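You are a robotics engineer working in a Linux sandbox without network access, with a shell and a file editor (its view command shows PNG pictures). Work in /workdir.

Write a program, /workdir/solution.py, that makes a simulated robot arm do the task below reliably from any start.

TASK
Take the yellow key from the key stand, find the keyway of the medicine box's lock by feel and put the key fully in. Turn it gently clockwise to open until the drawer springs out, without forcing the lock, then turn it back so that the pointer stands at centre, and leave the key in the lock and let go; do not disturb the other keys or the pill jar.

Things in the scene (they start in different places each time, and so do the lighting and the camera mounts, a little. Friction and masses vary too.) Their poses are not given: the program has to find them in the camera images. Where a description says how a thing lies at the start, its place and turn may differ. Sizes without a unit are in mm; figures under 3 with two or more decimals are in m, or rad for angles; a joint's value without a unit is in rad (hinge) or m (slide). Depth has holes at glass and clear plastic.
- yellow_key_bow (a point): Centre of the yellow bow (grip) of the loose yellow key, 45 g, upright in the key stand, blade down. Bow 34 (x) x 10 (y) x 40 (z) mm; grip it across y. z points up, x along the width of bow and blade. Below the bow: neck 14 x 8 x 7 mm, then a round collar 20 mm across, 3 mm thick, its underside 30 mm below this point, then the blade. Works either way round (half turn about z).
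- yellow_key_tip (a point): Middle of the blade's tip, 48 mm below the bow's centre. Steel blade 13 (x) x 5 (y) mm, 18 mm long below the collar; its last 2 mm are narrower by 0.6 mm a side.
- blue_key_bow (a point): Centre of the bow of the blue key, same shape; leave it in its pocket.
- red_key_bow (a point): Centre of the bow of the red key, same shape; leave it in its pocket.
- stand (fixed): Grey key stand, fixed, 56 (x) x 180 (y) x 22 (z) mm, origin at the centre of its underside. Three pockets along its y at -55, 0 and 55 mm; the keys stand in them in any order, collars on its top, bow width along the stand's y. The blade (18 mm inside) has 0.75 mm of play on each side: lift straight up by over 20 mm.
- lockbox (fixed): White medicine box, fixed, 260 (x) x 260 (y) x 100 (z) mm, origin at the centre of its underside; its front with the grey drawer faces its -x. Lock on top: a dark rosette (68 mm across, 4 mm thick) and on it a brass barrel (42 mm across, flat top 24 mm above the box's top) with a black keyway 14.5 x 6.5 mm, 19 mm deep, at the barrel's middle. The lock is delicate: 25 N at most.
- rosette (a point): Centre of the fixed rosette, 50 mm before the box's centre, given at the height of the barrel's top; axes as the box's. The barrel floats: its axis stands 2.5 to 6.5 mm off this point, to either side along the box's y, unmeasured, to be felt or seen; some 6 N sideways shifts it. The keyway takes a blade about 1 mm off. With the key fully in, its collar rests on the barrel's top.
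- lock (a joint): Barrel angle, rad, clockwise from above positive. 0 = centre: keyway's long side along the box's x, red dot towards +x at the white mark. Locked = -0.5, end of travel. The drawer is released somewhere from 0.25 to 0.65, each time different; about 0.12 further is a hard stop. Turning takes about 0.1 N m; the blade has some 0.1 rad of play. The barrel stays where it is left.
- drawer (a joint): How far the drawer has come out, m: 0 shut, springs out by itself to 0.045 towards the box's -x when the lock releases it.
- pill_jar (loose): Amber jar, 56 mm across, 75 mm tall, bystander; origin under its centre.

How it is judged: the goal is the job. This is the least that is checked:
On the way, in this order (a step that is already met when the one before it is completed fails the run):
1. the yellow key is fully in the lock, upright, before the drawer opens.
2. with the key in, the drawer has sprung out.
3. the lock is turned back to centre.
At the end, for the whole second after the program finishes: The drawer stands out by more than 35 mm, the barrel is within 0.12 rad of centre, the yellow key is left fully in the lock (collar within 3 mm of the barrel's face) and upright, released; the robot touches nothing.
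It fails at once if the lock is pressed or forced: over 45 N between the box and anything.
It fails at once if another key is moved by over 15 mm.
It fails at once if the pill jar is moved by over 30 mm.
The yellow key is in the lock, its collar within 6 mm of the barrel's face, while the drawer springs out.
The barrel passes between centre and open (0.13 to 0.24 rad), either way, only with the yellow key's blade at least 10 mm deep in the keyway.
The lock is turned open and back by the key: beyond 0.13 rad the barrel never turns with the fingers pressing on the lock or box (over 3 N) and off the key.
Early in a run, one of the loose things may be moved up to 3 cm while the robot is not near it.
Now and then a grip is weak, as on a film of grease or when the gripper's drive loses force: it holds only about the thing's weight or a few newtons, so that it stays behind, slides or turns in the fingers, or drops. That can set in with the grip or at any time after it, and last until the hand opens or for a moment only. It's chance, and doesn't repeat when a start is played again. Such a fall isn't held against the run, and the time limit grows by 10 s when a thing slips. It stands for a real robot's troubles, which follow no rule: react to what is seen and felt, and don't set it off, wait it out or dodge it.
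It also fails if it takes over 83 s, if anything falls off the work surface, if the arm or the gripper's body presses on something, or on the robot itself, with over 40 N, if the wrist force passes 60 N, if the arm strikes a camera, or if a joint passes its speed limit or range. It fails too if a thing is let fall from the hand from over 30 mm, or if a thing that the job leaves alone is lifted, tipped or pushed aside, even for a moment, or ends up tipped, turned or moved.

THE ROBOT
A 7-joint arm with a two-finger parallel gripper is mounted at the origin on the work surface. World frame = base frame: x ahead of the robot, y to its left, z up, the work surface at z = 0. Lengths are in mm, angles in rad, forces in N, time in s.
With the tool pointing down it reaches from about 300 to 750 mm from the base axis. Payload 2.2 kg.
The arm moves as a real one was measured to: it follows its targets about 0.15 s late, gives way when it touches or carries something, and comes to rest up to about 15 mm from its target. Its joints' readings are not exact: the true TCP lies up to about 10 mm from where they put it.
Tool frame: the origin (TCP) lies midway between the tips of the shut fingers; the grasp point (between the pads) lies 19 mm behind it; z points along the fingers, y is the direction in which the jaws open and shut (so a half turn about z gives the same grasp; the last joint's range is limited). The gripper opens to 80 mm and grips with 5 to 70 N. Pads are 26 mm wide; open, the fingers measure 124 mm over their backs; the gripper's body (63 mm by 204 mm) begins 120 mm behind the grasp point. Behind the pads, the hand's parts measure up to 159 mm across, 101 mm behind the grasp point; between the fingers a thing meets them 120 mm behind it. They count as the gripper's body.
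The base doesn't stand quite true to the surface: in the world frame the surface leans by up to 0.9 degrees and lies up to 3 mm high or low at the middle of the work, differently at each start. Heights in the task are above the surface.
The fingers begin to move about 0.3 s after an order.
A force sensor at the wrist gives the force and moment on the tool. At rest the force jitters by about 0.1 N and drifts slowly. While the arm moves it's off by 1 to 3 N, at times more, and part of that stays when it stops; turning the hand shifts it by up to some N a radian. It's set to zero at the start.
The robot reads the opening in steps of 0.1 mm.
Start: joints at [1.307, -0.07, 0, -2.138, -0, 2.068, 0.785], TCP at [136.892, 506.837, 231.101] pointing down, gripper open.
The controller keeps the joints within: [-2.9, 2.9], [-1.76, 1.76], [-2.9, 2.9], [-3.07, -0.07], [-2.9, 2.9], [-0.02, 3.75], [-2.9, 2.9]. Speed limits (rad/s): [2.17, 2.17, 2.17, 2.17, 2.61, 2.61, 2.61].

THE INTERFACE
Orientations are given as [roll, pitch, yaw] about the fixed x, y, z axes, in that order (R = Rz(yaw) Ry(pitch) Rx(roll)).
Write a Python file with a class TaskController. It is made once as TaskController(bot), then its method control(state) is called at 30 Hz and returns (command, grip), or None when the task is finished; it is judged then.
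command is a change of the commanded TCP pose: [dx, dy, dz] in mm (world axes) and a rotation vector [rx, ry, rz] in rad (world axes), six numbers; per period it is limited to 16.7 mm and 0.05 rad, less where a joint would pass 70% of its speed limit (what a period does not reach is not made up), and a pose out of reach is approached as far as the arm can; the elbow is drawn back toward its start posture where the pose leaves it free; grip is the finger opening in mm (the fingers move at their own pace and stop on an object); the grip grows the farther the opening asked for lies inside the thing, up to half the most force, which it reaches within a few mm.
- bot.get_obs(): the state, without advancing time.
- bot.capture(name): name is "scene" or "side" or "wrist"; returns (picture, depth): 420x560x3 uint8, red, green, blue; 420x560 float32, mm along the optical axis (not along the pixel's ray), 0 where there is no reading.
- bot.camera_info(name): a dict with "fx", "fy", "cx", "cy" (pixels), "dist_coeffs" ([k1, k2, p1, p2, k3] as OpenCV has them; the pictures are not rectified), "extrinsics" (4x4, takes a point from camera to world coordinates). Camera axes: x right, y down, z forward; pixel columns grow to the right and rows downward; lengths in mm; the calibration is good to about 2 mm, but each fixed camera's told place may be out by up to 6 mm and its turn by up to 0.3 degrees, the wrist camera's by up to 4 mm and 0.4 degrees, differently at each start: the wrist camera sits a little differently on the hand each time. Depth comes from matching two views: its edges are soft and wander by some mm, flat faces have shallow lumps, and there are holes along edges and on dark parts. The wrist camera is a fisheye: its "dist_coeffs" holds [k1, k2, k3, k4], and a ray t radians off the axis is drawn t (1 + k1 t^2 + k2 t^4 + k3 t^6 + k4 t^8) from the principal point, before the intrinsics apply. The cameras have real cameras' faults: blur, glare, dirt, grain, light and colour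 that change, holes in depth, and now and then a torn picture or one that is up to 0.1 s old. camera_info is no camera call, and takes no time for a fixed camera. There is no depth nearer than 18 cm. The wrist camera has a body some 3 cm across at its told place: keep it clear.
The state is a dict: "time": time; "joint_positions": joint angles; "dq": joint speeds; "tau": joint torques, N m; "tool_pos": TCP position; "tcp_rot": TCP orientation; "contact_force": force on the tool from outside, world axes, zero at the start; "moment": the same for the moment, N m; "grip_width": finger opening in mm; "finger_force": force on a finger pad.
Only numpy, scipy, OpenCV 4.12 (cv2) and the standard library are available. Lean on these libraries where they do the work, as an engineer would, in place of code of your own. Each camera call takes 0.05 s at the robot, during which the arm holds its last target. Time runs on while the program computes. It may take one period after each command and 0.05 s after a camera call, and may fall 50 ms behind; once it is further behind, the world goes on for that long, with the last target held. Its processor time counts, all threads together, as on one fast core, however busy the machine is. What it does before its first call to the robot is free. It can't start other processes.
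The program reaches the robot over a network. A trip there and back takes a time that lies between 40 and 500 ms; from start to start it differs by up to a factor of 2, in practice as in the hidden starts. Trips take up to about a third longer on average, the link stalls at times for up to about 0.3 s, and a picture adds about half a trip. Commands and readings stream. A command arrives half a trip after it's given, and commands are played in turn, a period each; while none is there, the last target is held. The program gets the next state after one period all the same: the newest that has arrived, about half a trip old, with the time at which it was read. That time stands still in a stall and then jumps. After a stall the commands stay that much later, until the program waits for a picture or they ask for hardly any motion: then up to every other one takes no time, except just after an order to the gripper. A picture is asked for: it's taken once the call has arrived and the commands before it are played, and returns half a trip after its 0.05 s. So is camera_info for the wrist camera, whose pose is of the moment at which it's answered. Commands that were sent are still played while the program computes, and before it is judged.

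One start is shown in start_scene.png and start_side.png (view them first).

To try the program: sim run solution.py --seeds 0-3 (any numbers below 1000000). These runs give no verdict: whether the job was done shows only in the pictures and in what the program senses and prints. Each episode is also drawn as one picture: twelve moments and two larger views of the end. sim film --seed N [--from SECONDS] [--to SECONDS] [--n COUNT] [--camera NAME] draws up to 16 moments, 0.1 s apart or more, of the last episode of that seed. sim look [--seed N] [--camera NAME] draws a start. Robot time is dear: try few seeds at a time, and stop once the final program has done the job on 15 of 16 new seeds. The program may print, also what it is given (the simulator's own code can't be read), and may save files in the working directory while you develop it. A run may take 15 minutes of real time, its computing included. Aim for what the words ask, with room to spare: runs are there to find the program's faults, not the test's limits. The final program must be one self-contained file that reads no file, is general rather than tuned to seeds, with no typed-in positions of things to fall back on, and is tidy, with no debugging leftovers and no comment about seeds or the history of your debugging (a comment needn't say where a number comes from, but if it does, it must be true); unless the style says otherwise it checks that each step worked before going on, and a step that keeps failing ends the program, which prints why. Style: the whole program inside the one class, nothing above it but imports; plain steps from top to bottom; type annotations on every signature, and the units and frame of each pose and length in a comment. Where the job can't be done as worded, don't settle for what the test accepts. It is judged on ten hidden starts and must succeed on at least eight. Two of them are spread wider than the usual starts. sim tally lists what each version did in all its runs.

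View /workdir/start_scene.png

View /workdir/start_side.png

```bash
cd /workdir; ls -la; sim --help; sim run --help; sim film --help; sim look --help; nproc; python3 -V
```

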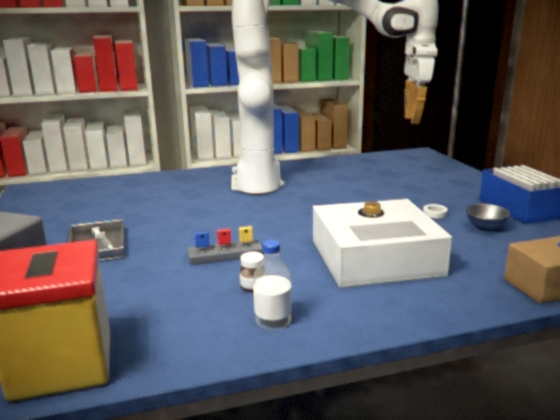

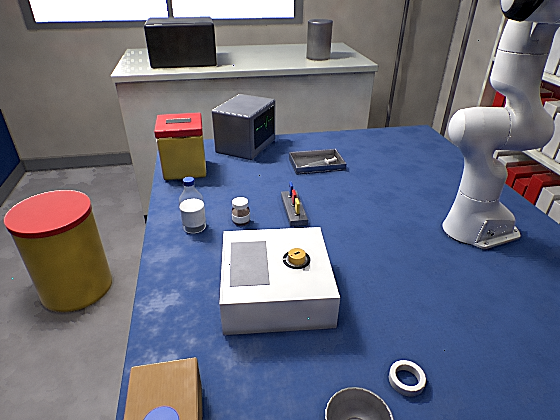

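```text
total 680
drwxr-xr-x  3 agent agent   4096 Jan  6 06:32 .
drwxr-xr-x 23 root  root    4096 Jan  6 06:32 ..
drwxr-xr-x  2 agent agent   4096 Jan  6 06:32 pics
-rw-r--r--  1 agent agent 313934 Jan  1  1970 start_scene.png
-rw-r--r--  1 agent agent 365027 Jan  1  1970 start_side.png
usage: sim [-h] {run,look,film,tally} ...

positional arguments:
  {run,look,film,tally}

options:
  -h, --help            show this help message and exit
usage: sim run [-h] [--seeds SEEDS] [--film] program

positional arguments:
  program

options:
  -h, --help     show this help message and exit
  --seeds SEEDS
  --film
usage: sim film [-h] [--seed SEED] [--from START] [--to STOP] [--n N]
                [--camera CAMERA]

options:
  -h, --help       show this help message and exit
  --seed SEED
  --from START
  --to STOP
  --n N
  --camera CAMERA
usage: sim look [-h] [--seed SEED] [--camera CAMERA]

options:
  -h, --help       show this help message and exit
  --seed SEED
  --camera CAMERA
4
Python 3.13.15
```

```bash
cd /workdir; ls pics; for s in 1 2 3 4 5 6; do sim look --seed $s --camera side; done; sim look --seed 1 --camera wrist; sim tally; ls pics; python3 -c "import matplotlib; print('mpl')"
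```

```text
picture: /workdir/pics/look_1.png
picture: /workdir/pics/look_2.png
picture: /workdir/pics/look_3.png
picture: /workdir/pics/look_4.png
picture: /workdir/pics/look_5.png
picture: /workdir/pics/look_6.png
picture: /workdir/pics/look_7.png
no runs yet
look_1.png
look_2.png
look_3.png
look_4.png
look_5.png
look_6.png
look_7.png
Traceback (most recent call last):
  File "<string>", line 1, in <module>
    import matplotlib; print('mpl')
    ^^^^^^^^^^^^^^^^^
ModuleNotFoundError: No module named 'matplotlib'
```

```bash
cd /workdir; python3 -c "
import cv2,numpy as np
a=[cv2.imread(f'pics/look_{i}.png') for i in range(1,8)]
print([x.shape for x in a])
cv2.imwrite('m.png',np.vstack([np.hstack(a[:3]),np.hstack(a[3:6])]))"
```

View /workdir/m.png

View /workdir/pics/look_7.png

```text
[(420, 560, 3), (420, 560, 3), (420, 560, 3), (420, 560, 3), (420, 560, 3), (420, 560, 3), (420, 560, 3)]
```

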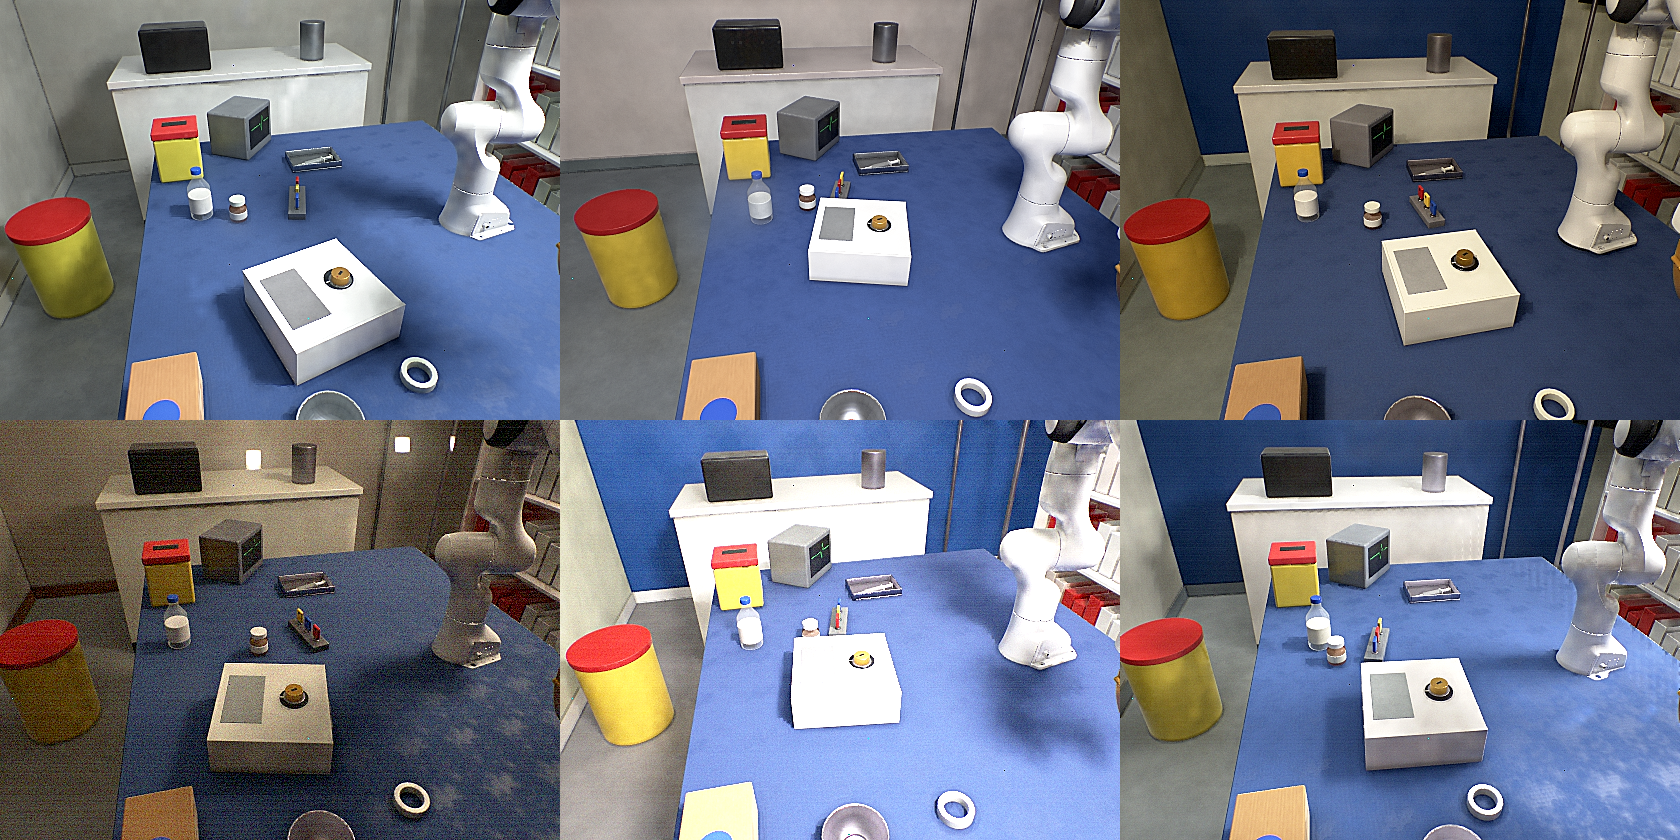

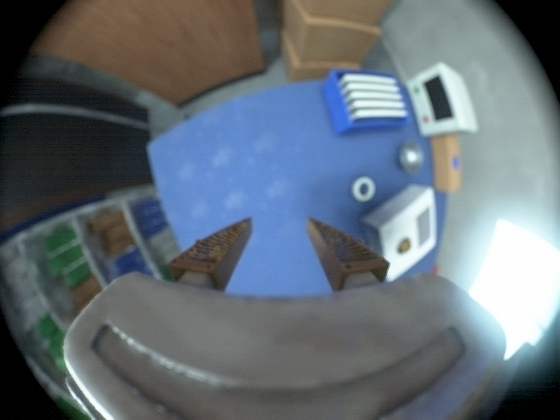

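```bash
cd /workdir; mkdir -p d; cat > e0.py <<'E'
import numpy as np, pickle, time
class TaskController:
    def __init__(s,bot):
        s.bot=bot; s.g=s.run()
    def control(s,state):
        s.s=state
        return next(s.g,None)
    def run(s):
        b=s.bot; D={}
        print(s.s)
        for n in ['scene','side','wrist']:
            t=b.get_obs()['time']
            D[n]=(b.capture(n),b.camera_info(n)); print(n,D[n][1],t,b.get_obs()['time'])
        D['s']=s.s
        pickle.dump(D,open('d/e0_%d.pkl'%(time.time()*10%1e7),'wb'))
        for i in range(60):
            print(round(s.s['time'],3),np.round(s.s['tool_pos'],2),np.round(s.s['contact_force'],2),s.s['grip_width'])
            yield [3 if 5<i<26 else 0,0,0,0,0,0],80
E
sim run e0.py --seeds 0; ls d pics
```

```text
seed 0: ran (3.9 s)
  peaks (forces smoothed over 0.04 s; joint_speed as a share of its limit): {'wrist_N': 0.97, 'joint_speed': 0.07}
  printed:
    {'time': 0.0, 'joint_positions': array([ 1.30698671e+00, -6.68806199e-02,  3.25000129e-05, -2.13775555e+00,
           -3.84007088e-07,  2.06797295e+00,  7.85025549e-01]), 'dq': array([-1.53340198e-03, -1.34121378e-03, -1.47181945e-03, -6.34670466e-04,
            5.02464272e-04,  2.26391968e-03, -2.64638860e-05]), 'tau': array([-1.25324867e-01, -2.88086385e+01, -1.12796005e-01,  2.30517180e+01,
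            5.55231884e-01,  2.45434331e+00, -1.59741824e-02]), 'tool_pos': array([136.83760638, 506.67316864, 229.52456227]), 'tcp_rot': array([3.14159007e+00, 2.90197952e-03, 1.30699377e+00]), 'contact_force': array([0., 0., 0.]), 'moment': array([-0.00146942, -0.00095048, -0.00221025]), 'finger_force': 0.0, 'grip_width': 80.514}
    scene {'fx': 532.7, 'fy': 532.7, 'cx': 292.79999999999995, 'cy': 218.60000000000002, 'dist_coeffs': array([-0.0148,  0.    ,  0.    ,  0.    ,  0.    ]), 'extrinsics': array([[ 2.99903479e-01,  3.72041139e-01, -8.78432293e-01,
             1.69235305e+03],
           [ 9.53878984e-01, -1.04260985e-01,  2.81504052e-01,
            -4.14847462e+02],
           [ 1.31448720e-02, -9.22342148e-01, -3.86150456e-01,
             5.94886005e+02],
           [ 0.00000000e+00,  0.00000000e+00,  0.00000000e+00,
             1.00000000e+00]])} 0.0 0.1167
    side {'fx': 400.5341666666667, 'fy': 400.5341666666667, 'cx': 279.5, 'cy': 209.5, 'dist_coeffs': array([-0.,  0.,  0.,  0.,  0.]), 'extrinsics': array([[-9.84472708e-01,  7.82015643e-02, -1.57155980e-01,
             7.53199281e+02],
           [ 1.74419901e-01,  5.36661472e-01, -8.25573838e-01,
             8.77671407e+02],
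           [ 1.97783942e-02, -8.40166043e-01, -5.41968482e-01,
             7.18184730e+02],
           [ 0.00000000e+00,  0.00000000e+00,  0.00000000e+00,
             1.00000000e+00]])} 0.1167 0.25
    wrist {'fx': 133.4375, 'fy': 133.17499999999998, 'cx': 280.375, 'cy': 207.44375, 'dist_coeffs': array([ 0.1013, -0.0175,  0.    ,  0.    ]), 'extrinsics': array([[ 9.65660661e-01, -2.52563101e-01, -6.09210004e-02,
             1.53514811e+02],
           [-2.59799701e-01, -9.40425806e-01, -2.19324914e-01,
             5.71613657e+02],
           [-1.89830042e-03,  2.27620699e-01, -9.73748024e-01,
             4.14127362e+02],
           [ 0.00000000e+00,  0.00000000e+00,  0.00000000e+00,
             1.00000000e+00]])} 0.25 0.5083
    0.0 [136.84 506.67 229.52] [0. 0. 0.] 80.514
    0.533 [136.84 506.67 229.52] [-0.08  0.12  0.03] 80.514
    0.567 [136.86 506.67 229.51] [-0.02 -0.16 -0.06] 80.514
    0.608 [136.83 506.68 229.53] [0.07 0.05 0.13] 80.514
    0.633 [136.85 506.69 229.54] [-0.03 -0.02 -0.06] 80.514
    0.667 [136.83 506.68 229.52] [-0.08  0.08  0.03] 80.514
    0.7 [136.83 506.69 229.53] [-0.12 -0.04  0.06] 80.514
    0.717 [136.84 506.67 229.51] [-0.    0.03  0.04] 80.514
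    0.775 [136.84 506.67 229.51] [-0.04 -0.05 -0.03] 80.514
    0.8 [136.85 506.68 229.53] [-0.09  0.03  0.19] 80.514
    0.842 [136.84 506.68 229.54] [ 0.05 -0.04 -0.08] 80.514
    0.875 [136.86 506.67 229.51] [0.05 0.09 0.04] 80.388
    0.908 [136.85 506.68 229.52] [-0.01 -0.03  0.  ] 80.262
    0.933 [136.96 506.66 229.53] [-0.57  0.13 -0.28] 80.136
    0.975 [137.63 506.46 229.51] [-1.25  0.2  -0.21] 80.00999999999999
    1.008 [138.83 506.13 229.5 ] [-0.76  0.52 -0.21] 80.00999999999999
    1.042 [140.71 505.62 229.48] [-0.88  0.63  0.38] 80.00999999999999
    1.075 [143.2  504.9  229.39] [-0.98  0.76  0.16] 80.00999999999999
    1.108 [146.21 504.08 229.29] [-0.52  0.32 -0.23] 80.00999999999999
    1.142 [149.53 503.29 229.2 ] [-0.25  0.34 -0.07] 80.00999999999999
    1.175 [153.06 502.64 229.17] [-0.1  -0.56 -0.07] 80.00999999999999
    1.2 [155.73 502.25 229.18] [ 0.54  0.49 -0.38] 80.00999999999999
    1.242 [160.13 501.82 229.25] [-0.32  0.24 -0.14] 80.00999999999999
    1.275 [163.48 501.68 229.32] [-0.19 -0.19  0.09] 80.00999999999999
    1.308 [166.69 501.65 229.35] [-0.81  0.19 -0.19] 80.00999999999999
    1.333 [168.96 501.72 229.39] [-0.62  0.12 -0.15] 80.00999999999999
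    1.375 [172.59 501.92 229.36] [-0.06  0.65 -0.56] 80.00999999999999
    1.408 [175.41 502.11 229.32] [-0.13  0.68 -0.38] 80.00999999999999
    1.442 [178.22 502.32 229.28] [-0.14 -0.44 -0.13] 80.00999999999999
    1.475 [181.02 502.53 229.19] [-0.17  0.2   0.04] 80.00999999999999
    1.508 [183.88 502.72 229.12] [ 0.22  0.39 -0.31] 80.00999999999999
    1.542 [186.8  502.89 229.06] [-0.45  0.57 -0.09] 80.00999999999999
    1.567 [188.95 503.01 228.99] [-0.04  0.1   0.03] 80.00999999999999
    1.608 [192.07 503.22 228.89] [0.91 0.69 0.38] 80.00999999999999
    1.642 [193.84 503.38 228.71] [ 1.33 -0.07  0.67] 80.00999999999999
    1.675 [194.9  503.61 228.53] [ 0.76 -0.05 -0.13] 80.00999999999999
    1.708 [195.3  503.9  228.36] [ 0.77  0.15 -0.16] 80.00999999999999
    1.742 [195.31 504.14 228.18] [-0.07  0.4  -0.02] 80.00999999999999
    1.775 [195.25 504.3  228.09] [-0.08  0.55 -0.2 ] 80.00999999999999
    1.808 [195.23 504.36 228.04] [-0.    0.32 -0.28] 80.00999999999999
    1.842 [195.21 504.39 228.06] [-0.11  0.05 -0.2 ] 80.00999999999999
    1.875 [195.22 504.41 228.09] [-0.06  0.17 -0.16] 80.00999999999999
    1.892 [195.23 504.42 228.1 ] [ 0.16  0.1  -0.06] 80.00999999999999
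    1.942 [195.23 504.46 228.14] [ 0.15  0.13 -0.23] 80.00999999999999
    1.975 [195.24 504.49 228.18] [ 0.05 -0.01 -0.13] 80.00999999999999
    2.008 [195.22 504.51 228.19] [ 0.13  0.13 -0.12] 80.00999999999999
    2.042 [195.18 504.51 228.17] [ 0.07  0.1  -0.23] 80.00999999999999
    2.075 [195.15 504.56 228.2 ] [ 0.13  0.11 -0.31] 80.00999999999999
    2.108 [195.09 504.57 228.2 ] [-0.05  0.18 -0.2 ] 80.00999999999999
    2.133 [195.03 504.59 228.2 ] [ 0.03  0.16 -0.18] 80.00999999999999
    2.175 [194.97 504.61 228.2 ] [-0.1   0.14 -0.26] 80.00999999999999
    2.208 [194.93 504.63 228.21] [-0.25  0.21 -0.23] 80.00999999999999
    2.233 [194.89 504.65 228.21] [-0.05  0.28 -0.27] 80.00999999999999
    2.275 [194.83 504.66 228.19] [-0.    0.36 -0.22] 80.00999999999999
    2.308 [194.78 504.67 228.19] [-0.06  0.28 -0.2 ] 80.00999999999999
    2.342 [194.75 504.7  228.21] [ 0.07  0.27 -0.19] 80.00999999999999
    2.375 [194.71 504.71 228.19] [-0.09  0.08 -0.25] 80.00999999999999
    2.408 [194.67 504.73 228.21] [ 0.08  0.17 -0.36] 80.00999999999999
    2.442 [194.65 504.73 228.19] [-0.08  0.25 -0.28] 80.00999999999999
    2.475 [194.61 504.75 228.2 ] [-0.07  0.13 -0.41] 80.00999999999999
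seed 0 drawn, picture: /workdir/pics/film_1_0.png
1 run
d:
e0_2172205.pkl

pics:
film_1_0.png
look_1.png
look_2.png
look_3.png
look_4.png
look_5.png
look_6.png
look_7.png
```

```bash
cd /workdir; cat > u.py <<'E'
import numpy as np, cv2, pickle, glob
from scipy.spatial.transform import Rotation as Rot
np.set_printoptions(precision=3,suppress=True,linewidth=160)
def rays(info,fish):
    K=np.array([[info['fx'],0,info['cx']],[0,info['fy'],info['cy']],[0,0,1]])
    uv=np.stack(np.meshgrid(np.arange(560.),np.arange(420.)),-1).reshape(-1,1,2)
    n=(cv2.fisheye.undistortPoints if fish else cv2.undistortPoints)(uv,K,np.array(info['dist_coeffs'])).reshape(420,560,2)
    return np.dstack([n,np.ones((420,560))])
def cloud(d,info,fish):
    T=info['extrinsics']; return (rays(info,fish)*d[...,None])@T[:3,:3].T+T[:3,3]
def zimg(P,d,lo=-10,hi=150):
    z=cv2.applyColorMap(np.clip((P[...,2]-lo)/(hi-lo)*255,0,255).astype(np.uint8),cv2.COLORMAP_TURBO); z[d==0]=0; return z
E
python3 -c "
from u import *
D=pickle.load(open(glob.glob('d/e0*')[0],'rb'))
o=[]
for n in ['scene','side','wrist']:
    (im,d),info=D[n]; P=cloud(d,info,n=='wrist'); o.append(np.vstack([im[...,::-1],zimg(P,d)]))
cv2.imwrite('m.png',np.hstack(o))
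s=D['s'];R=Rot.from_euler('xyz',s['tcp_rot']).as_matrix();T=info['extrinsics']
print(R.T@(T[:3,3]-s['tool_pos']),R.T@T[:3,:3])
"
```

View /workdir/m.png

```text
[  66.507   -0.833 -184.797] [[ 0.001 -0.974 -0.225]
 [ 1.     0.001 -0.002]
 [ 0.002 -0.225  0.974]]
```

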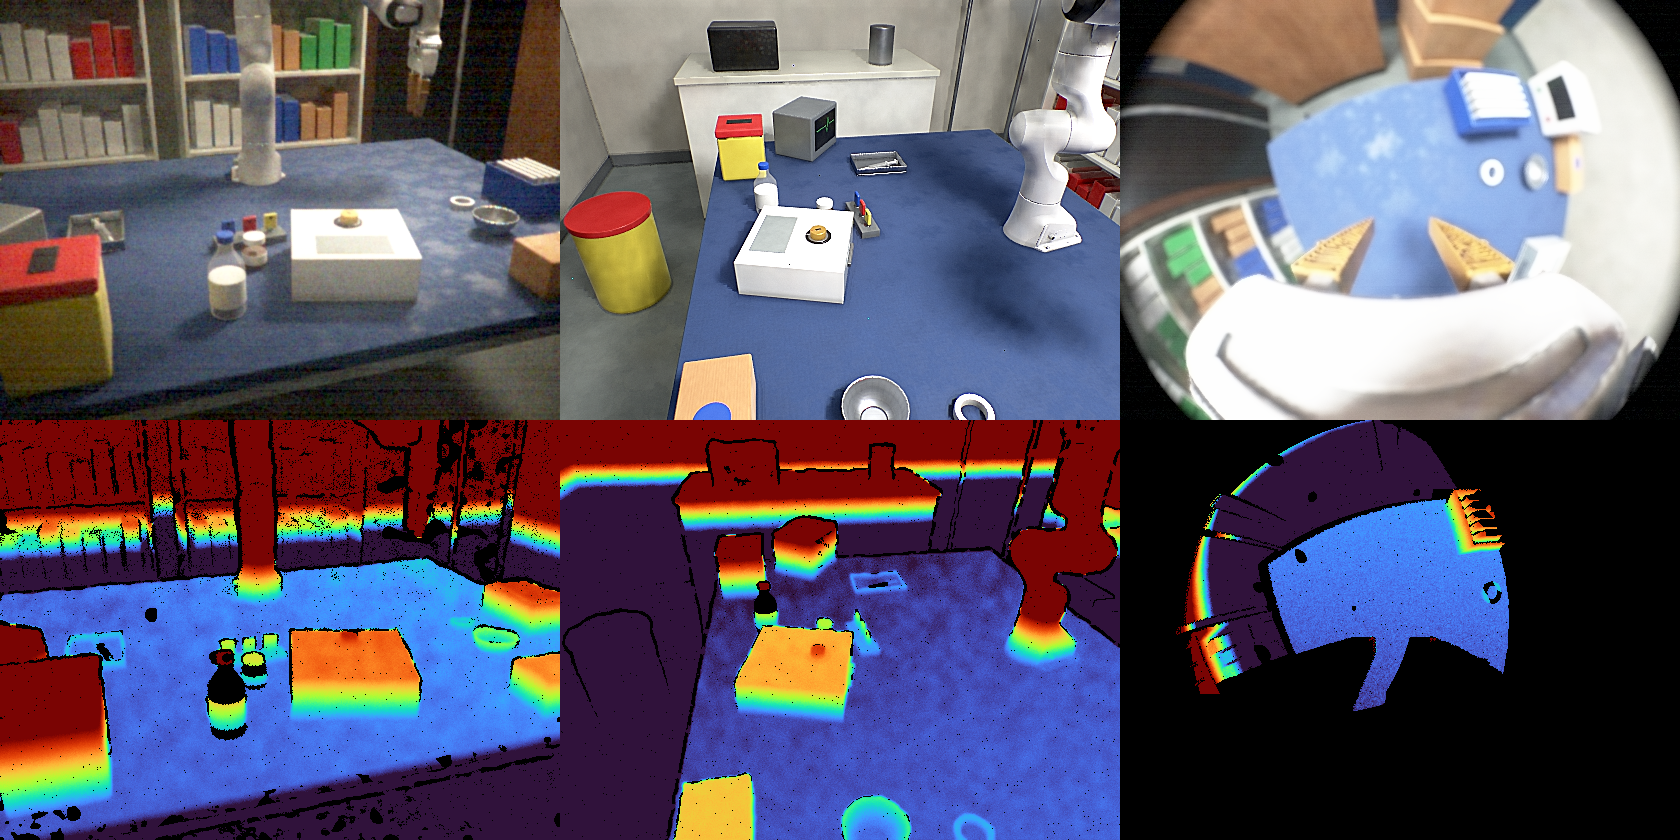

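```bash
cd /workdir; cat > e1.py <<'E'
import numpy as np, pickle, time, cv2
from scipy.spatial.transform import Rotation as Rot
from scipy import ndimage
np.set_printoptions(precision=2,suppress=True,linewidth=160)
def rays(info,fish):
    K=np.array([[info['fx'],0,info['cx']],[0,info['fy'],info['cy']],[0,0,1]])
    uv=np.stack(np.meshgrid(np.arange(560.),np.arange(420.)),-1).reshape(-1,1,2)
    n=(cv2.fisheye.undistortPoints if fish else cv2.undistortPoints)(uv,K,np.array(info['dist_coeffs'])).reshape(420,560,2)
    return np.dstack([n,np.ones((420,560))])
class TaskController:
    def __init__(s,bot):
        s.bot=bot; s.g=s.run(); s.D={}; s.log=[]; s.grip=80
    def control(s,state):
        s.s=state
        r=next(s.g,None)
        if r is None: s.D['log']=s.log; pickle.dump(s.D,open('d/e1_%d.pkl'%(s.id),'wb'))
        return r
    def step(s,p,R):
        d=np.r_[p-s.p,(R*s.R.inv()).as_rotvec()]; s.p=p; s.R=R
        s.log.append((s.s,p.copy(),R.as_euler('xyz')))
        yield d,s.grip
    def wait(s,t):
        for i in range(int(t*30)): yield from s.step(s.p,s.R)
    def move(s,p,yaw,T):
        p0,R0=s.p,s.R; dr=(Rot.from_euler('xyz',[np.pi,0,yaw])*R0.inv()).as_rotvec(); n=int(T*30)
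        for i in range(1,n+1):
            u=i/n; u=u*u*(3-2*u)
            yield from s.step(p0+(p-p0)*u,Rot.from_rotvec(dr*u)*R0)
    def snap(s,k,n='wrist'):
        s.D[k]=(s.bot.capture(n),s.bot.camera_info(n),s.bot.get_obs())
        o=s.D[k][2]; print(k,round(o['time'],2),s.p,o['tool_pos']-s.p,(Rot.from_euler('xyz',o['tcp_rot'])*s.R.inv()).as_rotvec()*1000,o['contact_force'])
    def run(s):
        s.p=s.s['tool_pos'].copy(); s.R=Rot.from_euler('xyz',s.s['tcp_rot'])
        pts=[];cols=[]
        for n in ['scene','side']:
            s.snap(n,n); (im,d),info,_=s.D[n]; T=info['extrinsics']
            V=(rays(info,0)*d[...,None])@T[:3,:3].T; P=V+T[:3,3]
            r=np.hypot(P[...,0],P[...,1]); m=(d>0)&(r>250)&(r<800)&(P[...,0]>200)
            k=np.median(-T[2,3]/V[m&(abs(P[...,2])<45)][:,2]); print(n,k)
            P=V*k+T[:3,3]; pts.append(P[m]); cols.append(cv2.cvtColor(im,cv2.COLOR_RGB2HSV)[m])
        s.id=int(abs(T[0,3]*1000)); print('id',s.id)
        P=pts[1]; q=P[abs(P[:,2]-100)<8]; g=np.zeros((500,500),np.uint8); ij=(q[:,:2]/4+250).astype(int); g[ij[:,1],ij[:,0]]=1
        g=cv2.morphologyEx(cv2.morphologyEx(g,cv2.MORPH_CLOSE,np.ones((3,3))),cv2.MORPH_OPEN,np.ones((5,5)))
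        c=max(cv2.findContours(g,0,1)[0],key=cv2.contourArea); (cx,cy),wh,a=cv2.minAreaRect(c)
        yaw=(np.radians(a)+np.pi/4)%(np.pi/2)-np.pi/4; c=(np.array([cx,cy])-249.5)*4; ros=c-50*np.array([np.cos(yaw),np.sin(yaw)])
        print('box',c,np.array(wh)*4,yaw)
        P=np.vstack(pts);H=np.vstack(cols); y=(H[:,0]>18)&(H[:,0]<38)&(H[:,1]>110)&(P[:,2]>25)&(P[:,2]<80)&(np.hypot(P[:,0],P[:,1])<740)
        key=np.median(P[y],0); print('key',key,y.sum(),P[y].std(0))
        s.grip=40
        yield from s.move(np.r_[ros,250],yaw,2.0); yield from s.wait(.7); s.snap('box_hi')
        yield from s.move(np.r_[ros,150],yaw+.5,1.2); yield from s.wait(.7); s.snap('box_lo')
        if s.id%2==0 or 1:
          for dv in [(1,0,0)]*3+[(-1,0,0)]*3+[(0,1,0)]*3+[(0,-1,0)]*3:
            yield from s.move(s.p+dv,yaw+.5,.1); yield from s.wait(.4)
        s.snap('box_lo2')
        yield from s.move(np.r_[ros,200],yaw,.7)
        yield from s.move(np.r_[key[:2],180],0,1.5); yield from s.wait(.7); s.snap('key_hi')
        yield from s.move(np.r_[key[:2],100],0,1.); yield from s.wait(.7); s.snap('key_lo')
E
sim run e1.py --seeds 1-5
```

```text
seed 1: ran (18.17 s, 0.12 s of it while the program computed)
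  peaks (forces smoothed over 0.04 s; joint_speed as a share of its limit): {'wrist_N': 2.25, 'joint_speed': 0.37}
  printed:
    scene 0.12 [136.82 506.68 229.51] [0.01 0.   0.01] [ 0.01 -0.   -0.03] [ 0.17 -0.   -0.  ]
    scene 0.9967135597212111
    side 0.31 [136.82 506.68 229.51] [0.01 0.01 0.04] [ 0.06 -0.02 -0.03] [0.03 0.1  0.  ]
    side 1.0058439434813682
    id 761187
    box [547.48 272.73] [264.01 266.77] 0.2741674407966137
    key [ 485.92 -226.62   53.86] 148 [5.91 9.96 9.32]
    box_hi 3.33 [499.35 259.19 250.  ] [ 3.35 -1.22 -2.02] [ -1.31 -28.    26.18] [-0.69  0.07  0.  ]
    box_lo 5.47 [499.35 259.19 150.  ] [-1.84 -3.26 -0.36] [-22.06   7.71 -11.05] [-0.37 -0.01  0.2 ]
    box_lo2 11.72 [499.35 259.19 150.  ] [-2.17 -0.73 -0.61] [-10.31  11.12 -10.01] [-0.23 -0.16  0.1 ]
    key_hi 14.84 [ 485.92 -226.62  180.  ] [-4.56 -0.63 -1.07] [-12.46   7.5   -5.22] [-0.77  0.2   0.14]
    key_lo 16.83 [ 485.92 -226.62  100.  ] [-4.12 -0.24 -0.74] [-4.31 20.31 -9.53] [-0.89  0.02 -0.07]
seed 2: ran (18.03 s, 0.07 s of it while the program computed)
  peaks (forces smoothed over 0.04 s; joint_speed as a share of its limit): {'wrist_N': 1.71, 'joint_speed': 0.38}
  printed:
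    scene 0.21 [136.83 506.69 229.52] [ 0.02 -0.01  0.  ] [-0.01  0.02 -0.07] [-0.02 -0.03  0.01]
    scene 1.002365364113964
    side 0.41 [136.83 506.69 229.52] [ 0.01 -0.01  0.01] [ 0.02  0.01 -0.02] [-0.02  0.01  0.02]
    side 1.0049366501366135
    id 747303
    box [540.13  14.58] [265.93 258.14] -0.22679892633083742
    key [ 525.21 -342.33   44.74] 199 [ 8.31  8.88 10.21]
    box_hi 3.31 [491.42  25.83 250.  ] [ 0.67 -2.36 -0.49] [-11.82 -16.22  18.75] [-0.16 -0.47  0.12]
    box_lo 5.42 [491.42  25.83 150.  ] [-3.38 -2.92  0.53] [-19.3   15.35  -9.24] [-0.29 -0.17  0.13]
    box_lo2 11.71 [491.42  25.83 150.  ] [-2.36 -2.61  1.36] [-17.92  11.61  -8.83] [-0.16 -0.31  0.1 ]
    key_hi 14.8 [ 525.21 -342.33  180.  ] [ 1.93 -2.3  -2.46] [-18.15 -16.06 -10.74] [-0.42 -0.15 -0.01]
    key_lo 16.71 [ 525.21 -342.33  100.  ] [-1.83  2.41 -1.28] [ 11.97  11.56 -10.64] [-0.28 -0.26  0.09]
seed 3: ran (18.25 s, 0.14 s of it while the program computed)
  peaks (forces smoothed over 0.04 s; joint_speed as a share of its limit): {'wrist_N': 1.75, 'joint_speed': 0.38}
  printed:
    scene 0.11 [136.84 506.68 229.52] [-0. -0.  0.] [-0.01 -0.04  0.01] [ 0.07  0.03 -0.  ]
    scene 0.9922835101251732
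    side 0.32 [136.84 506.68 229.52] [0.02 0.   0.01] [ 0.02 -0.03 -0.03] [-0.17  0.07  0.04]
    side 1.0001826918035053
    id 721983
    box [491.86 179.33] [265.27 270.93] 0.041642580802862095
    key [ 451.14 -219.88   47.39] 195 [ 8.55 11.26  9.81]
    box_hi 3.29 [441.9  177.25 250.  ] [ 2.74 -1.18 -1.23] [ -2.35 -26.09  22.16] [-0.02 -0.44 -0.24]
    box_lo 5.4 [441.9  177.25 150.  ] [-2.32 -3.59  0.52] [-22.91   8.58  -8.81] [-0.11 -0.1  -0.09]
    box_lo2 11.68 [441.9  177.25 150.  ] [-1.53 -3.    1.36] [-20.57   5.6   -8.45] [-0.13 -0.15 -0.43]
    key_hi 14.82 [ 451.14 -219.88  180.  ] [-4.76 -0.38 -0.09] [-12.41   8.17  -9.73] [-0.31 -0.27 -0.25]
    key_lo 16.93 [ 451.14 -219.88  100.  ] [-4.29 -0.72 -0.47] [-6.59 21.99 -8.97] [-0.1  -0.16 -0.2 ]
seed 4: ran (18.32 s, 0.13 s of it while the program computed)
  peaks (forces smoothed over 0.04 s; joint_speed as a share of its limit): {'wrist_N': 2.58, 'joint_speed': 0.39}
  printed:
    scene 0.11 [136.83 506.69 229.52] [ 0.   -0.01 -0.  ] [-0.02  0.01 -0.04] [ 0.08  0.1  -0.03]
    scene 1.0220497149981473
    side 0.33 [136.83 506.69 229.52] [ 0.01 -0.01 -0.01] [-0.01 -0.01 -0.03] [ 0.08 -0.1   0.08]
    side 0.9992021661964838
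    id 774023
    box [627.03 190.42] [268.05 257.75] -0.23624529187540322
    key [ 444.16 -218.88   52.46] 251 [ 93.95 273.71  12.91]
    box_hi 3.37 [578.42 202.12 250.  ] [ 2.91 -0.12 -2.8 ] [ -0.84 -22.47  23.55] [0.54 1.03 0.1 ]
    box_lo 5.67 [578.42 202.12 150.  ] [-3.22  0.87 -1.27] [ -3.35  17.14 -16.79] [0.09 0.63 0.07]
    box_lo2 11.89 [578.42 202.12 150.  ] [-2.54  1.29 -1.88] [ 0.05 16.4  -1.41] [ 0.13  0.67 -0.  ]
    key_hi 15.0 [ 444.16 -218.88  180.  ] [-3.82  1.76  2.04] [  3.35  15.72 -14.37] [0.11 0.59 0.01]
    key_lo 16.98 [ 444.16 -218.88  100.  ] [-4.31 -0.76 -0.35] [-6.74 22.14 -8.97] [-0.12  0.55  0.2 ]
seed 5: ran (18.3 s)
  peaks (forces smoothed over 0.04 s; joint_speed as a share of its limit): {'wrist_N': 2.28, 'joint_speed': 0.37}
  printed:
    scene 0.11 [136.83 506.67 229.52] [ 0.03  0.01 -0.  ] [ 0.03 -0.04 -0.04] [-0.02 -0.05 -0.05]
    scene 1.0072033685135113
    side 0.46 [136.83 506.67 229.52] [0.02 0.02 0.01] [ 0.05 -0.01 -0.06] [ 0.08 -0.02  0.03]
    side 1.0027313277583734
    id 734756
    box [579.92  63.44] [263.61 260.22] -0.1418970844630021
    key [ 522.9  -288.65   46.55] 131 [10.56  8.35  8.6 ]
    box_hi 3.41 [530.42  70.51 250.  ] [ 2.98 -2.33 -1.75] [-10.88 -25.9   23.88] [ 0.27 -0.33 -0.04]
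    box_lo 5.58 [530.42  70.51 150.  ] [-3.07 -2.89 -0.17] [-19.53  14.61 -10.48] [ 0.56 -0.1   0.05]
    box_lo2 11.89 [530.42  70.51 150.  ] [-2.21 -1.14 -0.31] [-11.22  12.63 -10.1 ] [ 0.44 -0.13 -0.02]
    key_hi 14.99 [ 522.9  -288.65  180.  ] [ 0.91 -2.16 -2.15] [-18.05 -13.53  -9.18] [ 0.53 -0.15  0.12]
    key_lo 16.98 [ 522.9  -288.65  100.  ] [-3.15  0.51 -1.12] [ 1.78 18.02 -8.16] [ 0.61 -0.44  0.2 ]
seed 1 drawn, picture: /workdir/pics/film_6_1.png
seed 2 drawn, picture: /workdir/pics/film_6_2.png
seed 3 drawn, picture: /workdir/pics/film_6_3.png
seed 4 drawn, picture: /workdir/pics/film_6_4.png
seed 5 drawn, picture: /workdir/pics/film_6_5.png
5 run
```

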